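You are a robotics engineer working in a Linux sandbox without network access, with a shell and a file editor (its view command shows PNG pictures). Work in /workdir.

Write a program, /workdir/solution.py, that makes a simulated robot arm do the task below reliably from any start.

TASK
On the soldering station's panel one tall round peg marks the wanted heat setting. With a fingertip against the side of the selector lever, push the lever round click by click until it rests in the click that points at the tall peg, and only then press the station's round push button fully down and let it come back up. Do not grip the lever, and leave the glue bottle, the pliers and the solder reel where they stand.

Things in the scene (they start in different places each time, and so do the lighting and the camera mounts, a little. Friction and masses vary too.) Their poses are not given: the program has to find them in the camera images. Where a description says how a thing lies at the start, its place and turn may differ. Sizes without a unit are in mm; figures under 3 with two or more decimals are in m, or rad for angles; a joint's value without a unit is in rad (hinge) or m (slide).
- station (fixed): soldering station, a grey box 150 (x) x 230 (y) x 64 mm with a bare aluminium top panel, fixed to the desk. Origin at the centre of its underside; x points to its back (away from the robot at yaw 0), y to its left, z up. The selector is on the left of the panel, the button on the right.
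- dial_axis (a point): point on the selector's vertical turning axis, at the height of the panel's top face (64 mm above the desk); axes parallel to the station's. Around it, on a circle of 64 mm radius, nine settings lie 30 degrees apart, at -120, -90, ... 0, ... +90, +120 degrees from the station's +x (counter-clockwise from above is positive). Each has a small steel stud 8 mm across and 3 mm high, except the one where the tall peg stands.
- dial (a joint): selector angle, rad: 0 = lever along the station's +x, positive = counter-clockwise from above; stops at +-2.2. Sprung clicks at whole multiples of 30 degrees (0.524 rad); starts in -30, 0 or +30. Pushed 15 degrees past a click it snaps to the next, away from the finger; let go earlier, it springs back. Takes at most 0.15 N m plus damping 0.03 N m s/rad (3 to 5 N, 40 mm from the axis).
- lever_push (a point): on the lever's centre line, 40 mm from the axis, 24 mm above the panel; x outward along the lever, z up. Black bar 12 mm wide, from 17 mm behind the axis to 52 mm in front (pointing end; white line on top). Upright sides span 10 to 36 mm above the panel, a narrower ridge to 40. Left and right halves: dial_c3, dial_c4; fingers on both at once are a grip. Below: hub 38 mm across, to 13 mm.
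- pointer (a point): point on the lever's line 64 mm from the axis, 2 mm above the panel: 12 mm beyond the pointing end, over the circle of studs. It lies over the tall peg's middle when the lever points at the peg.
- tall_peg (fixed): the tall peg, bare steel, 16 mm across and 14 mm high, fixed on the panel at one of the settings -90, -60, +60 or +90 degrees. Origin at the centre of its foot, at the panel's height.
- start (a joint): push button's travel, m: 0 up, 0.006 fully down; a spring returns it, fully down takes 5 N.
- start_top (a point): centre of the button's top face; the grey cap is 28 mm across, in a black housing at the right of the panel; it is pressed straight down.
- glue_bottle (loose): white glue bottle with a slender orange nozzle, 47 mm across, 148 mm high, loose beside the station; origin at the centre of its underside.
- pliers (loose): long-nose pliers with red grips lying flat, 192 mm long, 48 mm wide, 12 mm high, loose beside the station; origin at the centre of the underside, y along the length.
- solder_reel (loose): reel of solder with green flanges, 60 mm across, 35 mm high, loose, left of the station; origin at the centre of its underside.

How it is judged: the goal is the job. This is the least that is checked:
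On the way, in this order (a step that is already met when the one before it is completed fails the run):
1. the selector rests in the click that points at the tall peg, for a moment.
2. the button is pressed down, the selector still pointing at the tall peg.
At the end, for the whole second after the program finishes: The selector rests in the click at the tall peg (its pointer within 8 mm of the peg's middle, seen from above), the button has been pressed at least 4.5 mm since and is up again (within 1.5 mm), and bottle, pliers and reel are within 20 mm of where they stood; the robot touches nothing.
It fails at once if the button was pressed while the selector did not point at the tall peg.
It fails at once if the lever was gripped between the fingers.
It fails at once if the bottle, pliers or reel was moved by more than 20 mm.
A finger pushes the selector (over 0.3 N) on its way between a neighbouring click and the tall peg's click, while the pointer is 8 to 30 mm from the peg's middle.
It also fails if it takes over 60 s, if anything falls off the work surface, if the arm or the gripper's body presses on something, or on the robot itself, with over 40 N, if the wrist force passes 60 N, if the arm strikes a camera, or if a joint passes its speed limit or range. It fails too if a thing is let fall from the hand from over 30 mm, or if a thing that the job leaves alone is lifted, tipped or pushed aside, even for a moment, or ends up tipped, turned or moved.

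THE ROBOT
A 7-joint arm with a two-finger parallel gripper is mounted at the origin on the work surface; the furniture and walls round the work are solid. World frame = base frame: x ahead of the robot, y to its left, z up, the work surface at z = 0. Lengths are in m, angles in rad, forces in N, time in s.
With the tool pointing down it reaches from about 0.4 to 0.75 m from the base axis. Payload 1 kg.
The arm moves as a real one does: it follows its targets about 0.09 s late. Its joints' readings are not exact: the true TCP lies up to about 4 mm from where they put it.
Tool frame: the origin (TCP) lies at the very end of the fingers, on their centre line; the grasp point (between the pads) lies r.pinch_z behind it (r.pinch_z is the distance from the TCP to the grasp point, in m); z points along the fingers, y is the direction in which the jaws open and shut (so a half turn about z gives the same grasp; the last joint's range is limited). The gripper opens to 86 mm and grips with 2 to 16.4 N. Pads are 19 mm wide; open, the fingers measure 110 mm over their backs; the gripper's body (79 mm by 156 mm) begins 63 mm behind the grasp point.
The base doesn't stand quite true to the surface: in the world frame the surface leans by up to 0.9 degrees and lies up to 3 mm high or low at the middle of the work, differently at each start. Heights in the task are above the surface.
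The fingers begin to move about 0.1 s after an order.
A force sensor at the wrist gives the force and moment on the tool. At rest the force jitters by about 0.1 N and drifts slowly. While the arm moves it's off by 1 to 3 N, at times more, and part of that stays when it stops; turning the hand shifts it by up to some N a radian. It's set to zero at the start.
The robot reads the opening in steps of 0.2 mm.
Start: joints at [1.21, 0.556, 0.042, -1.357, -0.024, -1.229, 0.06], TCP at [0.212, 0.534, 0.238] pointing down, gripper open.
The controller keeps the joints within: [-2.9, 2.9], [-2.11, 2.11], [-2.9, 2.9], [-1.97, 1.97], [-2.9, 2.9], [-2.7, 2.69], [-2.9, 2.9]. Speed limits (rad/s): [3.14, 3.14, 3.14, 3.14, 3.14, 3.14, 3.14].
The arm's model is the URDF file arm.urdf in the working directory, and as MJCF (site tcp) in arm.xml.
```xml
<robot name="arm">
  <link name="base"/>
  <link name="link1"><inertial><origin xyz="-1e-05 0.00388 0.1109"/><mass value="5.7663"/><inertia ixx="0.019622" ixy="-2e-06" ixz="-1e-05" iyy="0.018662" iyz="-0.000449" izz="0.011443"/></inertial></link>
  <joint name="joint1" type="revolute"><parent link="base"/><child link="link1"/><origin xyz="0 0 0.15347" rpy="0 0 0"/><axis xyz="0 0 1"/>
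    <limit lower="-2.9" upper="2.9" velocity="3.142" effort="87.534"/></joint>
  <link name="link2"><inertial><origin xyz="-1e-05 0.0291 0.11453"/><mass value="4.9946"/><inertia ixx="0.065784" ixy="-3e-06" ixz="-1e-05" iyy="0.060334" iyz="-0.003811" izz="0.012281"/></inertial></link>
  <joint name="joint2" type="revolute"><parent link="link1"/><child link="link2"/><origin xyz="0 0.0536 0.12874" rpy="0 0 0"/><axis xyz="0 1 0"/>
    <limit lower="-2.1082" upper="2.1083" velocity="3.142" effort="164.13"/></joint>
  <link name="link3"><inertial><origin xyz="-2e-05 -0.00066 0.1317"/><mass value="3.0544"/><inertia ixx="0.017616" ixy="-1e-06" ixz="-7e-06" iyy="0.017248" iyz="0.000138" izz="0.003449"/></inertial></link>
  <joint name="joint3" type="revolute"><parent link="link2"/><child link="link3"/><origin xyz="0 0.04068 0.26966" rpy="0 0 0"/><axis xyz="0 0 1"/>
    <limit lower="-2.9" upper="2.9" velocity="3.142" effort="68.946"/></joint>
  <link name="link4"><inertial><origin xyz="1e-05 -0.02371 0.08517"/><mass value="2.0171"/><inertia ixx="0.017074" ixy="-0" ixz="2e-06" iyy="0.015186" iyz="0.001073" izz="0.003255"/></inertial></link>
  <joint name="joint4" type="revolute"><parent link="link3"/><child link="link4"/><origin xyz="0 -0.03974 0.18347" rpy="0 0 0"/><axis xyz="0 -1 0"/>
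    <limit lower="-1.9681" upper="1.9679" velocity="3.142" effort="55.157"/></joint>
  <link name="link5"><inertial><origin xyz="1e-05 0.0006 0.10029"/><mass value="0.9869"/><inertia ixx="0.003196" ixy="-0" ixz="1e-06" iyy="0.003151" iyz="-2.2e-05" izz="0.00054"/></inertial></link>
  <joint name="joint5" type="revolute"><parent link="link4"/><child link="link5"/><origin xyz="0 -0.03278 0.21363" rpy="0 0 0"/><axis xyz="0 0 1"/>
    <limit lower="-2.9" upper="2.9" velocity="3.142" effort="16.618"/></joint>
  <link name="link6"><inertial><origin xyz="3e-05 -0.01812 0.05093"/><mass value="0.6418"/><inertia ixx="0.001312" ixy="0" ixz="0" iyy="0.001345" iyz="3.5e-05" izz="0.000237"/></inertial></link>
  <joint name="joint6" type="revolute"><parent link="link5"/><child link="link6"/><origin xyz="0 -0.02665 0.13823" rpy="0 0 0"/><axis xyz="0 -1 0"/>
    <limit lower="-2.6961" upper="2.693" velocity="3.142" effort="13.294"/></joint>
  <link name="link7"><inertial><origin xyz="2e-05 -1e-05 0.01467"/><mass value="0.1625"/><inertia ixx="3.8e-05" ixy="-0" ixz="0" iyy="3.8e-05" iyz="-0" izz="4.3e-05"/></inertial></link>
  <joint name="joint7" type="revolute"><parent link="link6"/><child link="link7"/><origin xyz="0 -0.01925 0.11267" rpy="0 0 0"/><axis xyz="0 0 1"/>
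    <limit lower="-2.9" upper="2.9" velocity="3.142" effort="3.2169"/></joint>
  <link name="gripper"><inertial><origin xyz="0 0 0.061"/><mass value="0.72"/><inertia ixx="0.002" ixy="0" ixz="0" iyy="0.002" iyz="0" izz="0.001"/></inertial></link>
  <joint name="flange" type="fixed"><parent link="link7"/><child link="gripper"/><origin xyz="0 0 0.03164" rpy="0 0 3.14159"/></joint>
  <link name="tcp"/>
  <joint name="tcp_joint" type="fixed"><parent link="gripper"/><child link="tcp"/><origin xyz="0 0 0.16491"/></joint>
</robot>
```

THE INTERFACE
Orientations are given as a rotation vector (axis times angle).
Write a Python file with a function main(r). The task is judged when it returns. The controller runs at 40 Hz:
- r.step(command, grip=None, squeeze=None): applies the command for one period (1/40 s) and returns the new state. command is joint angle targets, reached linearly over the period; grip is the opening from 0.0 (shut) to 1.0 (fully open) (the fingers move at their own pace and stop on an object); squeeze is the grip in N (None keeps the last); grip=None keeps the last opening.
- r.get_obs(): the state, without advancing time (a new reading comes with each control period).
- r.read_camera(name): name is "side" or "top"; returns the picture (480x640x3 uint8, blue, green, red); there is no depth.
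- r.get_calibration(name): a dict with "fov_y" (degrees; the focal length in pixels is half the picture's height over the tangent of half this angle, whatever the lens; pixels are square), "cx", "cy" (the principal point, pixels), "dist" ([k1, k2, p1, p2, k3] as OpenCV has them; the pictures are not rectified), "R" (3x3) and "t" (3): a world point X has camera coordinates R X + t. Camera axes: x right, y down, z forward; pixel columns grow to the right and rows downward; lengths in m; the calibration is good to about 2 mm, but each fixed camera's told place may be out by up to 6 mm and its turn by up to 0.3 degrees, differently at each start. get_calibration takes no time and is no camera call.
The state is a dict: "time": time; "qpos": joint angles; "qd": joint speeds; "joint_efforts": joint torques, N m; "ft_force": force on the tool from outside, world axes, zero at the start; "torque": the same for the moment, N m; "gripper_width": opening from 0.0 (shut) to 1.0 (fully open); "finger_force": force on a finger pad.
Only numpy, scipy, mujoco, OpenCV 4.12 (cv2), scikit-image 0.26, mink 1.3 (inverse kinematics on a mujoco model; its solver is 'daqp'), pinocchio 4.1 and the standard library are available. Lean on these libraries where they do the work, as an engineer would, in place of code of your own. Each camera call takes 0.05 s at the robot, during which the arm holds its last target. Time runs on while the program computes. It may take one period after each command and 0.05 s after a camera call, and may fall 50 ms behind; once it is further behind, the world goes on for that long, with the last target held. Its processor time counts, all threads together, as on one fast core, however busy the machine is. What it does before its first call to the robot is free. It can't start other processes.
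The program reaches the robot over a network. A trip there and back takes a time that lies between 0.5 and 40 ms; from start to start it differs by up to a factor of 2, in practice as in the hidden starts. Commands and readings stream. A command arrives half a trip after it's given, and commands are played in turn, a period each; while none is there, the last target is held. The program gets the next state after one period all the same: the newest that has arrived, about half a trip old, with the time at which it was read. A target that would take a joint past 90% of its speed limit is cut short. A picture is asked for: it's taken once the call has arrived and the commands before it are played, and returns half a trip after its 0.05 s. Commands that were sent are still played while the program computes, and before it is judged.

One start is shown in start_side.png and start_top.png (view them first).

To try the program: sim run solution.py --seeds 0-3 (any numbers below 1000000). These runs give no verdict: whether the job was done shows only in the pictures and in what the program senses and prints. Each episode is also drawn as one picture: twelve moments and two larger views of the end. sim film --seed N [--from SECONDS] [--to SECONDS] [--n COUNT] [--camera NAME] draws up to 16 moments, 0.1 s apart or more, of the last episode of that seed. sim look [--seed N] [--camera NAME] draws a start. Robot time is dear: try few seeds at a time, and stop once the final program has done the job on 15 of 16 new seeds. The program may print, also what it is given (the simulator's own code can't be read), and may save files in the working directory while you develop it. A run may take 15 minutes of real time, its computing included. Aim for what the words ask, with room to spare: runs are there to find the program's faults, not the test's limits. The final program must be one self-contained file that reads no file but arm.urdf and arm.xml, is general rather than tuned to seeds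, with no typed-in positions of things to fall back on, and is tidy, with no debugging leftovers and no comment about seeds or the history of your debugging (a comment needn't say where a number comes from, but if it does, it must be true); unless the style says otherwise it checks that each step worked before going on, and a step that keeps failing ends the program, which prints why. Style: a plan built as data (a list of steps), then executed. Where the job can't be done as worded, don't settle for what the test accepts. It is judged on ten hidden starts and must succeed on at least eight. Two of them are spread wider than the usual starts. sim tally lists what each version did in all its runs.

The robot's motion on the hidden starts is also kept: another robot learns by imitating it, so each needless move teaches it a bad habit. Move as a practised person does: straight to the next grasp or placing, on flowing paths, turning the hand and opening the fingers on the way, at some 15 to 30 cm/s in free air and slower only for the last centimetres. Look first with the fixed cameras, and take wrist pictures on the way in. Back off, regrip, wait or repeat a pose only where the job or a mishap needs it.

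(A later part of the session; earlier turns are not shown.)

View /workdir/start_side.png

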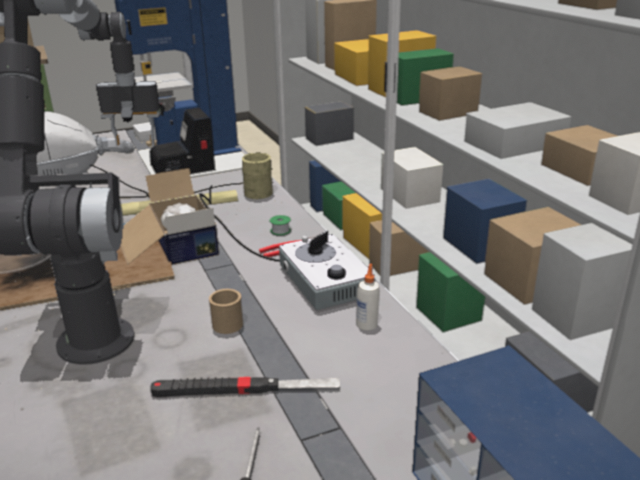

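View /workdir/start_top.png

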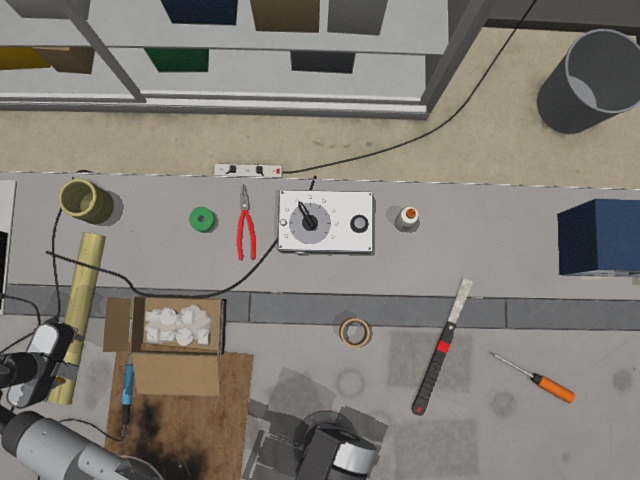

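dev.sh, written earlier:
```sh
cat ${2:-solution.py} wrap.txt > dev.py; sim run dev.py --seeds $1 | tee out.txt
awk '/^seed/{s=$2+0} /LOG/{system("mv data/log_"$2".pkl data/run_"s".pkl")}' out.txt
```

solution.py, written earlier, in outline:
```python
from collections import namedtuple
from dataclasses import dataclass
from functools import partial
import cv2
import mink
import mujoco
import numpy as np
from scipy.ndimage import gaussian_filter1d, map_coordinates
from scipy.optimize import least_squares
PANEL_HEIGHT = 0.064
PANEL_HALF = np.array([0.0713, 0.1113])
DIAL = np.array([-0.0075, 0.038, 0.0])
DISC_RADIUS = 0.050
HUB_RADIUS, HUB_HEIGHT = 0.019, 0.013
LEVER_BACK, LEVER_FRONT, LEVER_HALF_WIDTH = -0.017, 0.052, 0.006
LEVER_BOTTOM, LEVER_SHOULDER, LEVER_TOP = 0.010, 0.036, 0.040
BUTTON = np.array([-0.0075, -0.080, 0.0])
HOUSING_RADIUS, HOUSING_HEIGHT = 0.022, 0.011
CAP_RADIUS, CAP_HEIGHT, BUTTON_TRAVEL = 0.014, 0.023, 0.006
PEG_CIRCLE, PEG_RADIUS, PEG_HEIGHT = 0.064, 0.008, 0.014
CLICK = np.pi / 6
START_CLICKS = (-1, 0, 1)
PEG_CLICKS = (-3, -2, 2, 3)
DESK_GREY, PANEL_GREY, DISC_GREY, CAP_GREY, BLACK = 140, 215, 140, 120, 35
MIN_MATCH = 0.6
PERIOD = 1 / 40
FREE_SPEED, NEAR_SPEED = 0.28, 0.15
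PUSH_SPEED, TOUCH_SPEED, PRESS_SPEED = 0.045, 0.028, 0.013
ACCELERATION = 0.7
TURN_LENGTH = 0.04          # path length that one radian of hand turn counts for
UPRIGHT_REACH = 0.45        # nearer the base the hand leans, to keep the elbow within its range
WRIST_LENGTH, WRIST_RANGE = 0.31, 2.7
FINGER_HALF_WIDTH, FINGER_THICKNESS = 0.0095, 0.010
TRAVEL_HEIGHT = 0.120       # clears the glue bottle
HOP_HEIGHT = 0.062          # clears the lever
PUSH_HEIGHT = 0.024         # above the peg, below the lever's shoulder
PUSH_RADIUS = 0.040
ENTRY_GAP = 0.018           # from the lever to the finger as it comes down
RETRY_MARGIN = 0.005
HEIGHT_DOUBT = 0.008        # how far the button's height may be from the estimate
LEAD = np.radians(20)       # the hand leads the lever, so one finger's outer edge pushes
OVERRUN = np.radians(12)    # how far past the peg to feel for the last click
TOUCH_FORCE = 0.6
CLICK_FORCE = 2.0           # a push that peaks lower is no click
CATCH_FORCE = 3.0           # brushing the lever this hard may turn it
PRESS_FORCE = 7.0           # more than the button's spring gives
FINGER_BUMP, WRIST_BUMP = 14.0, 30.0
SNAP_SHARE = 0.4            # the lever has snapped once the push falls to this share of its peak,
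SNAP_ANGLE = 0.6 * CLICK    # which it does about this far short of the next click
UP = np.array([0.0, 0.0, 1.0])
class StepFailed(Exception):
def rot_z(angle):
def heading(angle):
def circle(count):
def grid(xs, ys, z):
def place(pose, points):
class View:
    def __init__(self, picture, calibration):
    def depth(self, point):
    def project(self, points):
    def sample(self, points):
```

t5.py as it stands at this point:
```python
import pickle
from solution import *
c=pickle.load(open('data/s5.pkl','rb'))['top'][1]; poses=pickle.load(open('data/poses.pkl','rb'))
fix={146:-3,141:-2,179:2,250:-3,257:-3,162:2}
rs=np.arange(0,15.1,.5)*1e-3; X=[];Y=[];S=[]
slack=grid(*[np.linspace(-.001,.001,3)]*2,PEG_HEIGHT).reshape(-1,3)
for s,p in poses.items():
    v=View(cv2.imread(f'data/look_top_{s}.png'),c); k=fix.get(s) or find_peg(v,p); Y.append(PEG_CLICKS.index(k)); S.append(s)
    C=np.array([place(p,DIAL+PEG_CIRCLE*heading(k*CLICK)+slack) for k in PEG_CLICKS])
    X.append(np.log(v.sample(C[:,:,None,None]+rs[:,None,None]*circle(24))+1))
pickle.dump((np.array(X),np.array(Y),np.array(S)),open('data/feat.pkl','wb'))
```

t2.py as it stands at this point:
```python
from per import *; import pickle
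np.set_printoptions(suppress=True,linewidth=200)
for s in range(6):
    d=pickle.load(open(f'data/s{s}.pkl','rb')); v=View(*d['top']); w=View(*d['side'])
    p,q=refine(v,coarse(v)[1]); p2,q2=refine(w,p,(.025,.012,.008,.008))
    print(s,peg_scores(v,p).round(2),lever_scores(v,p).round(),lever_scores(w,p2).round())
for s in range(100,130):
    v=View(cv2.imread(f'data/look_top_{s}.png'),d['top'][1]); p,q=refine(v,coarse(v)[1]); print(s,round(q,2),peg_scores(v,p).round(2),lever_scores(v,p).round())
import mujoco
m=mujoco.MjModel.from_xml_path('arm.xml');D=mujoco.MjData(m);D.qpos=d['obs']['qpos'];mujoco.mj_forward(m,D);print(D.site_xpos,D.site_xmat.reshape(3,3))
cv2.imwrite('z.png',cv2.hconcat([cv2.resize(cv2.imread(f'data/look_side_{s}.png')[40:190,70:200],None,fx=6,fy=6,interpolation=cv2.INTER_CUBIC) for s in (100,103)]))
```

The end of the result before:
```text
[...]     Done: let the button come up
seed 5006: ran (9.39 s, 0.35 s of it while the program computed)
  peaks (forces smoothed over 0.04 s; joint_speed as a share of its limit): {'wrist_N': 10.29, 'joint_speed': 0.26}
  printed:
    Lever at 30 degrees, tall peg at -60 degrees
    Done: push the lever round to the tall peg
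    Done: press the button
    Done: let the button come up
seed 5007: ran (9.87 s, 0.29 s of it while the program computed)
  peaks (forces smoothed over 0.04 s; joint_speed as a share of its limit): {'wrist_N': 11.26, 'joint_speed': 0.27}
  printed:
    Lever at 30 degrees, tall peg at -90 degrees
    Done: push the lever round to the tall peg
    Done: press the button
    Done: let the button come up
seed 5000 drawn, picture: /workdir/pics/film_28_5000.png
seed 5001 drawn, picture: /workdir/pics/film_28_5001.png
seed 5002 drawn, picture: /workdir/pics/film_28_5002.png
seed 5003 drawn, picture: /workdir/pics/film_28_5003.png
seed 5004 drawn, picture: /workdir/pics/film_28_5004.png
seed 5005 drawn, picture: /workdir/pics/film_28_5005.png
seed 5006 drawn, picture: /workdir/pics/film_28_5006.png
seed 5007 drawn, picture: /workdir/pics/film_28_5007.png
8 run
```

```bash
cd /workdir; sim run solution.py --seeds 5008-5015 | grep -v -e drawn -e printed
for s in $(seq 5000 5015); do p=$(sim look --seed $s --camera top | awk '{print $2}'); mv $p data/look_top_$s.png; done
python - <<'E'
import glob,pickle
from solution import *
c=pickle.load(open('data/s5.pkl','rb'))['top'][1]; rows=[]
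for s in range(5000,5016):
    a=cv2.imread(f'data/look_top_{s}.png'); f=cv2.imread(glob.glob(f'pics/film_*_{s}.png')[0]); v=View(a,c); u,w=v.project(search_station(v)[:3]).astype(int)
    b=cv2.resize(f[675:,:600],(640,480),interpolation=cv2.INTER_CUBIC); d=cv2.resize(f[675:,600:],(640,480),interpolation=cv2.INTER_CUBIC)
    r=cv2.resize(cv2.hconcat([a[w-55:w+55,u-145:u+110],b[w-55:w+55,u-145:u+110],d[215:325,260:420]]),None,fx=2.2,fy=2.2,interpolation=cv2.INTER_CUBIC); cv2.putText(r,str(s),(3,16),0,.6,(0,0,255),2); rows.append(r)
cv2.imwrite('z.png',cv2.vconcat(rows[:8])); cv2.imwrite('z2.png',cv2.vconcat(rows[8:]))
E
sim tally
```

View /workdir/z.png

View /workdir/z2.png

```text
seed 5008: ran (8.47 s, 0.33 s of it while the program computed)
  peaks (forces smoothed over 0.04 s; joint_speed as a share of its limit): {'wrist_N': 13.26, 'joint_speed': 0.24}
    Lever at 30 degrees, tall peg at 60 degrees
    Done: push the lever round to the tall peg
    Done: press the button
    Done: let the button come up
seed 5009: ran (9.03 s, 0.33 s of it while the program computed)
  peaks (forces smoothed over 0.04 s; joint_speed as a share of its limit): {'wrist_N': 10.2, 'joint_speed': 0.26}
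    Lever at 0 degrees, tall peg at -90 degrees
    Done: push the lever round to the tall peg
    Done: press the button
    Done: let the button come up
seed 5010: ran (8.94 s, 0.32 s of it while the program computed)
  peaks (forces smoothed over 0.04 s; joint_speed as a share of its limit): {'wrist_N': 9.37, 'joint_speed': 0.26}
    Lever at -30 degrees, tall peg at -90 degrees
    Done: push the lever round to the tall peg
    Done: press the button
    Done: let the button come up
seed 5011: ran (9.68 s, 0.31 s of it while the program computed)
  peaks (forces smoothed over 0.04 s; joint_speed as a share of its limit): {'wrist_N': 10.76, 'joint_speed': 0.26}
    Lever at 0 degrees, tall peg at -90 degrees
    Done: push the lever round to the tall peg
    Done: press the button
    Done: let the button come up
seed 5012: ran (9.07 s, 0.33 s of it while the program computed)
  peaks (forces smoothed over 0.04 s; joint_speed as a share of its limit): {'wrist_N': 10.3, 'joint_speed': 0.26}
    Lever at 30 degrees, tall peg at 90 degrees
    Done: push the lever round to the tall peg
    Done: press the button
    Done: let the button come up
seed 5013: ran (9.39 s, 0.32 s of it while the program computed)
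  peaks (forces smoothed over 0.04 s; joint_speed as a share of its limit): {'wrist_N': 11.02, 'joint_speed': 0.25}
    Lever at 30 degrees, tall peg at -60 degrees
    Done: push the lever round to the tall peg
    Done: press the button
    Done: let the button come up
seed 5014: ran (9.99 s, 0.31 s of it while the program computed)
  peaks (forces smoothed over 0.04 s; joint_speed as a share of its limit): {'wrist_N': 10.69, 'joint_speed': 0.26}
    Lever at -30 degrees, tall peg at 90 degrees
    Done: push the lever round to the tall peg
    Done: press the button
    Done: let the button come up
seed 5015: ran (10.49 s, 0.34 s of it while the program computed)
  peaks (forces smoothed over 0.04 s; joint_speed as a share of its limit): {'wrist_N': 11.0, 'joint_speed': 0.25}
    Lever at -30 degrees, tall peg at 60 degrees
    Done: push the lever round to the tall peg
    Done: press the button
    Done: let the button come up
8 run
version 1, cap.py: 6 runs, on seeds 0-5; peak wrist force 2 N, highest fall 0 mm, largest shift of a thing to be left alone 1 mm
version 2, dev.py: 2 runs, on seeds 0,104; peak wrist force 10 N, highest fall 0 mm, largest shift of a thing to be left alone 0 mm
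version 3, dev.py: 5 runs, on seeds 100,106,111,116-117; peak wrist force 19 N, highest fall 0 mm, largest shift of a thing to be left alone 0 mm
version 4, dev.py: 5 runs, on seeds 100,162,189,191,261; peak wrist force 13 N, highest fall 0 mm, largest shift of a thing to be left alone 0 mm
version 5, dev.py: 1 runs, on seeds 116; peak wrist force 10 N, highest fall 0 mm, largest shift of a thing to be left alone 0 mm
version 6, dev.py: 1 runs, on seeds 117; peak wrist force 10 N, highest fall 0 mm, largest shift of a thing to be left alone 0 mm
version 7, solution.py as it stands: 16 runs, on seeds 5000-5015; peak wrist force 13 N, highest fall 0 mm, largest shift of a thing to be left alone 0 mm
```

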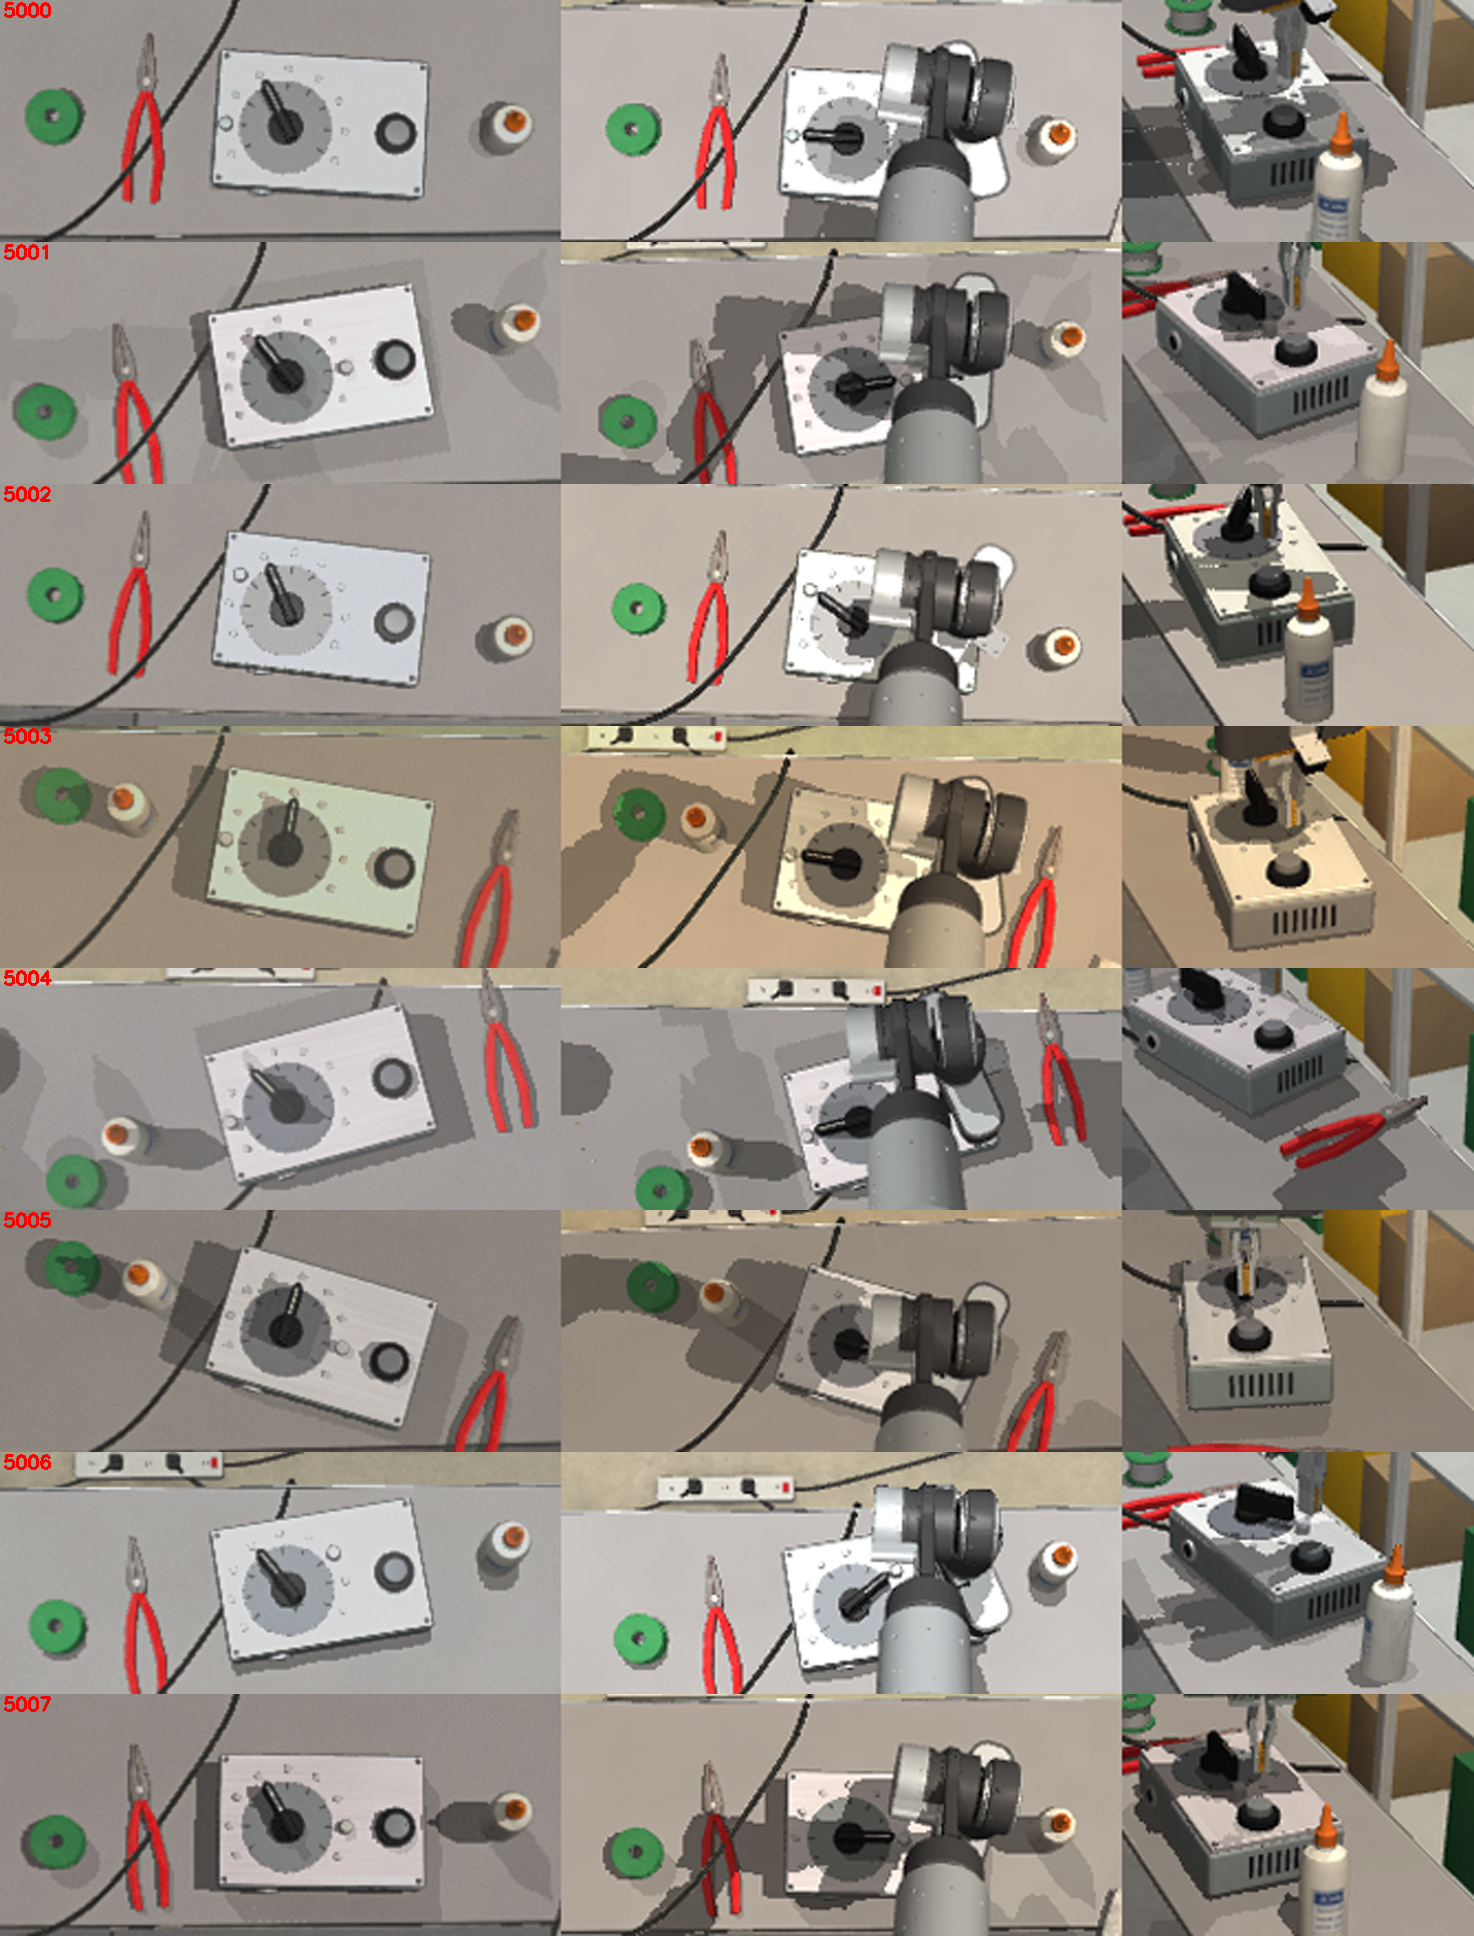

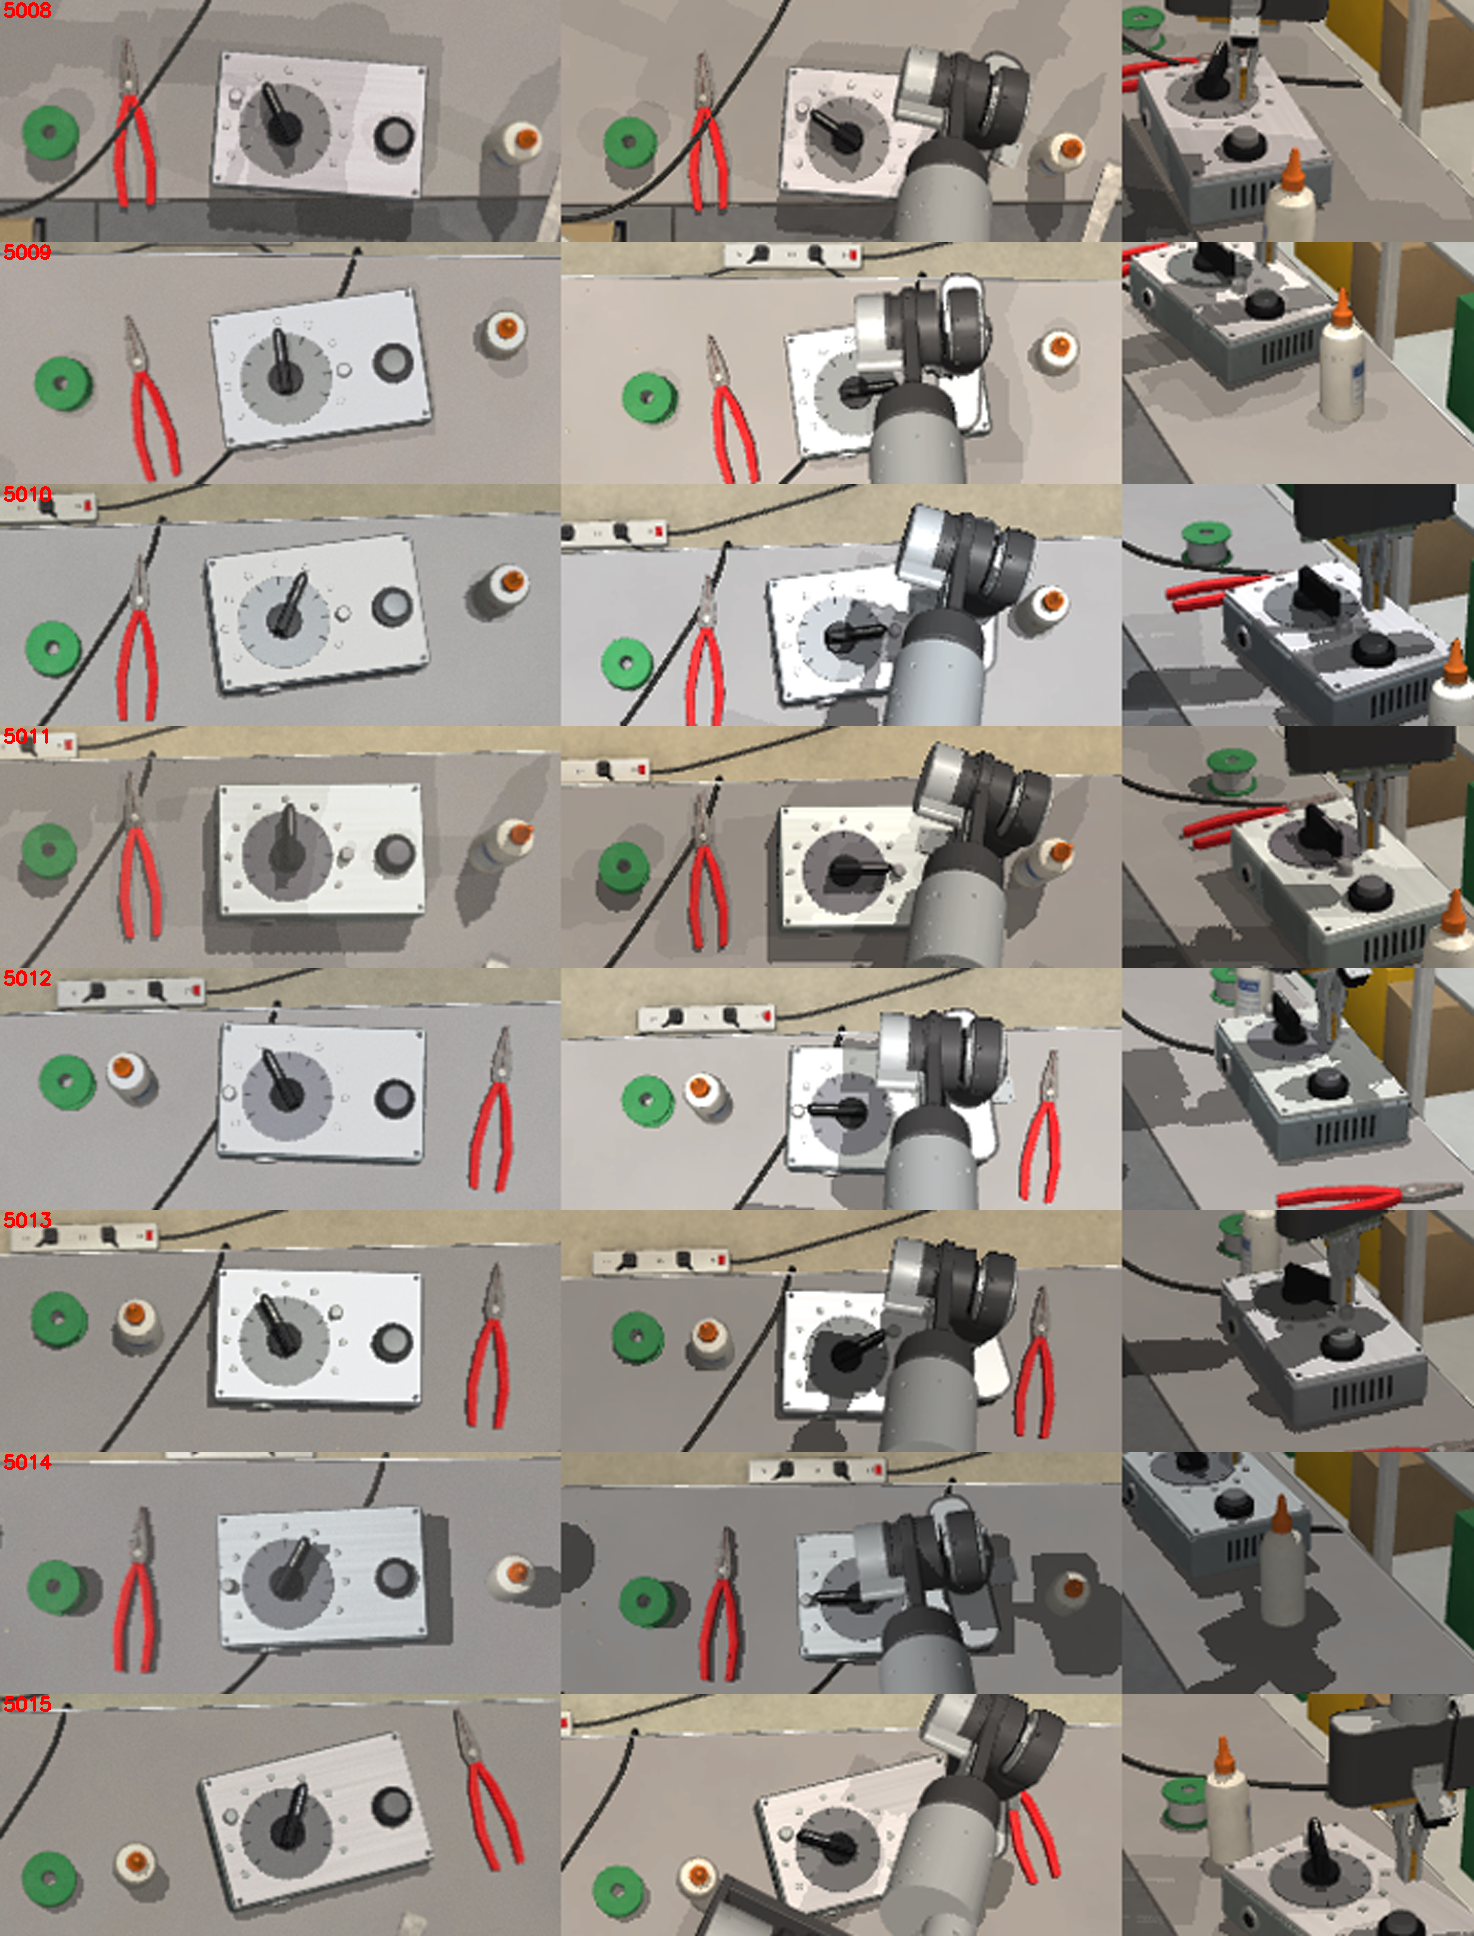

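```bash
cd /workdir; p=$(sim film --seed 5005 --from 5.2 --to 6.7 --n 6 --camera side | awk '{print $2}'); python -c "
import cv2
a=cv2.imread('$p');print(a.shape);cv2.imwrite('z.png',cv2.resize(a,None,fx=1.5,fy=1.5,interpolation=cv2.INTER_CUBIC))"
mkdir -p dev; mv cap.py rect.py per.py t?.py ang.py pr.py plot.py fin.py fa.py fb.py dev.py dev.sh wrap.txt out.txt z2.png z3.png data dev/; grep -n -i -e seed -e pickle -e 'open(' solution.py; ls
```

View /workdir/z.png

```text
(600, 1200, 3)
arm.urdf
arm.xml
dev
pics
solution.py
start_side.png
start_top.png
z.png
```

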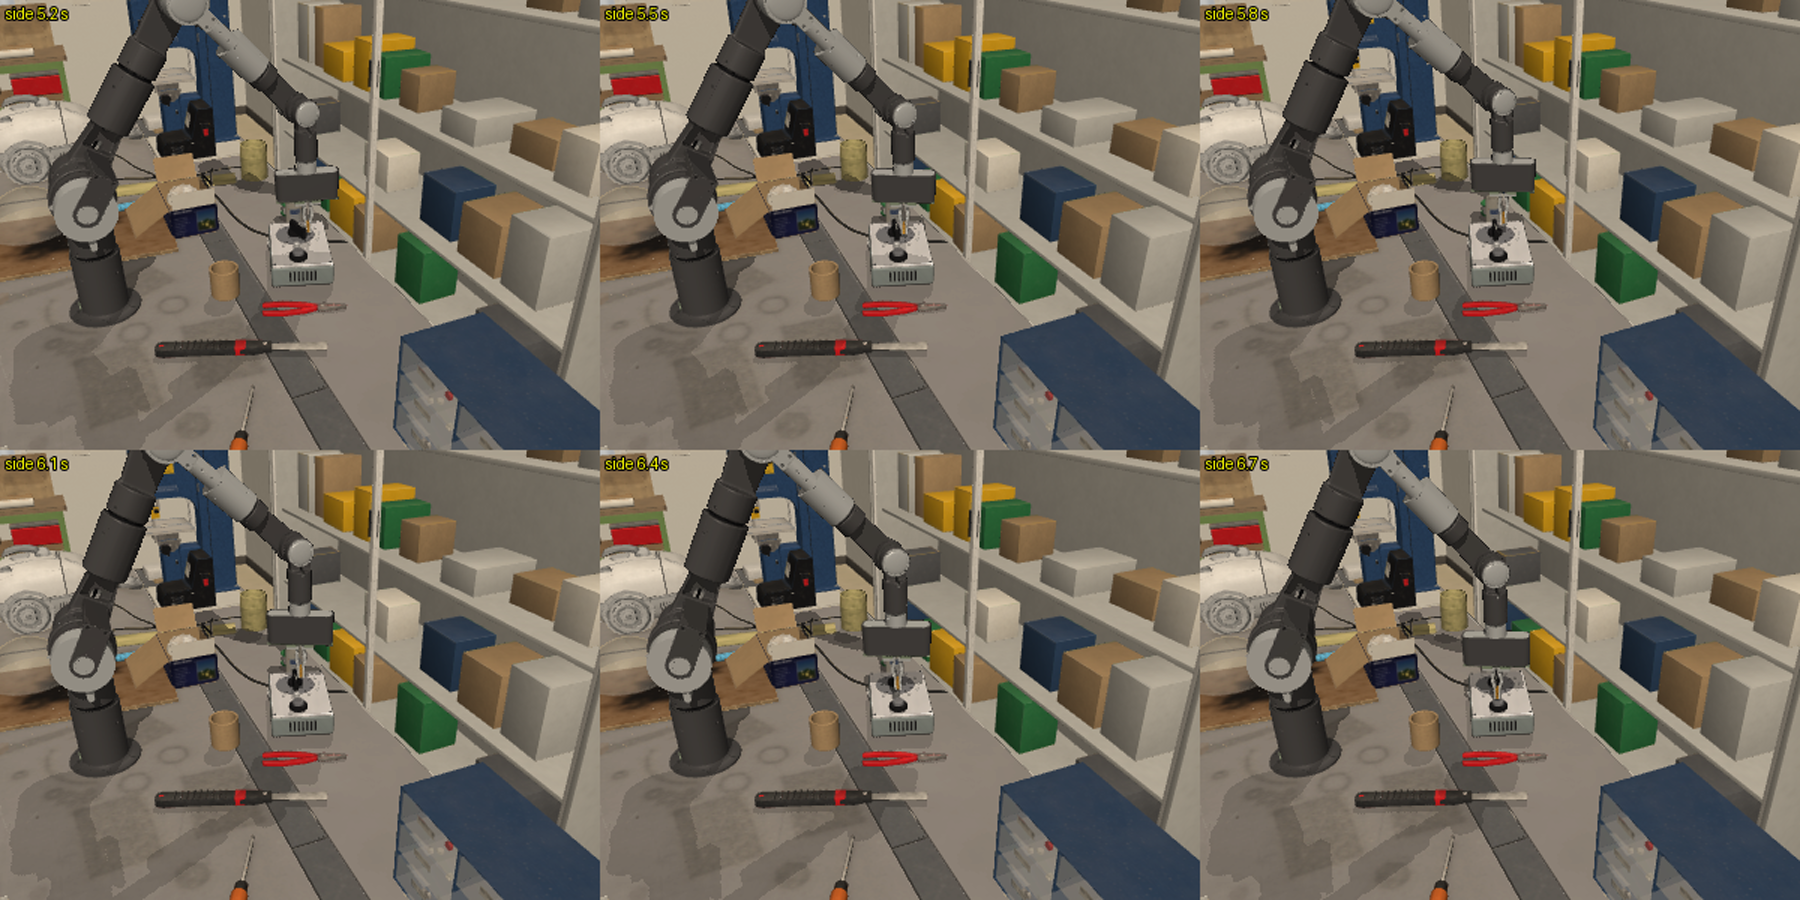

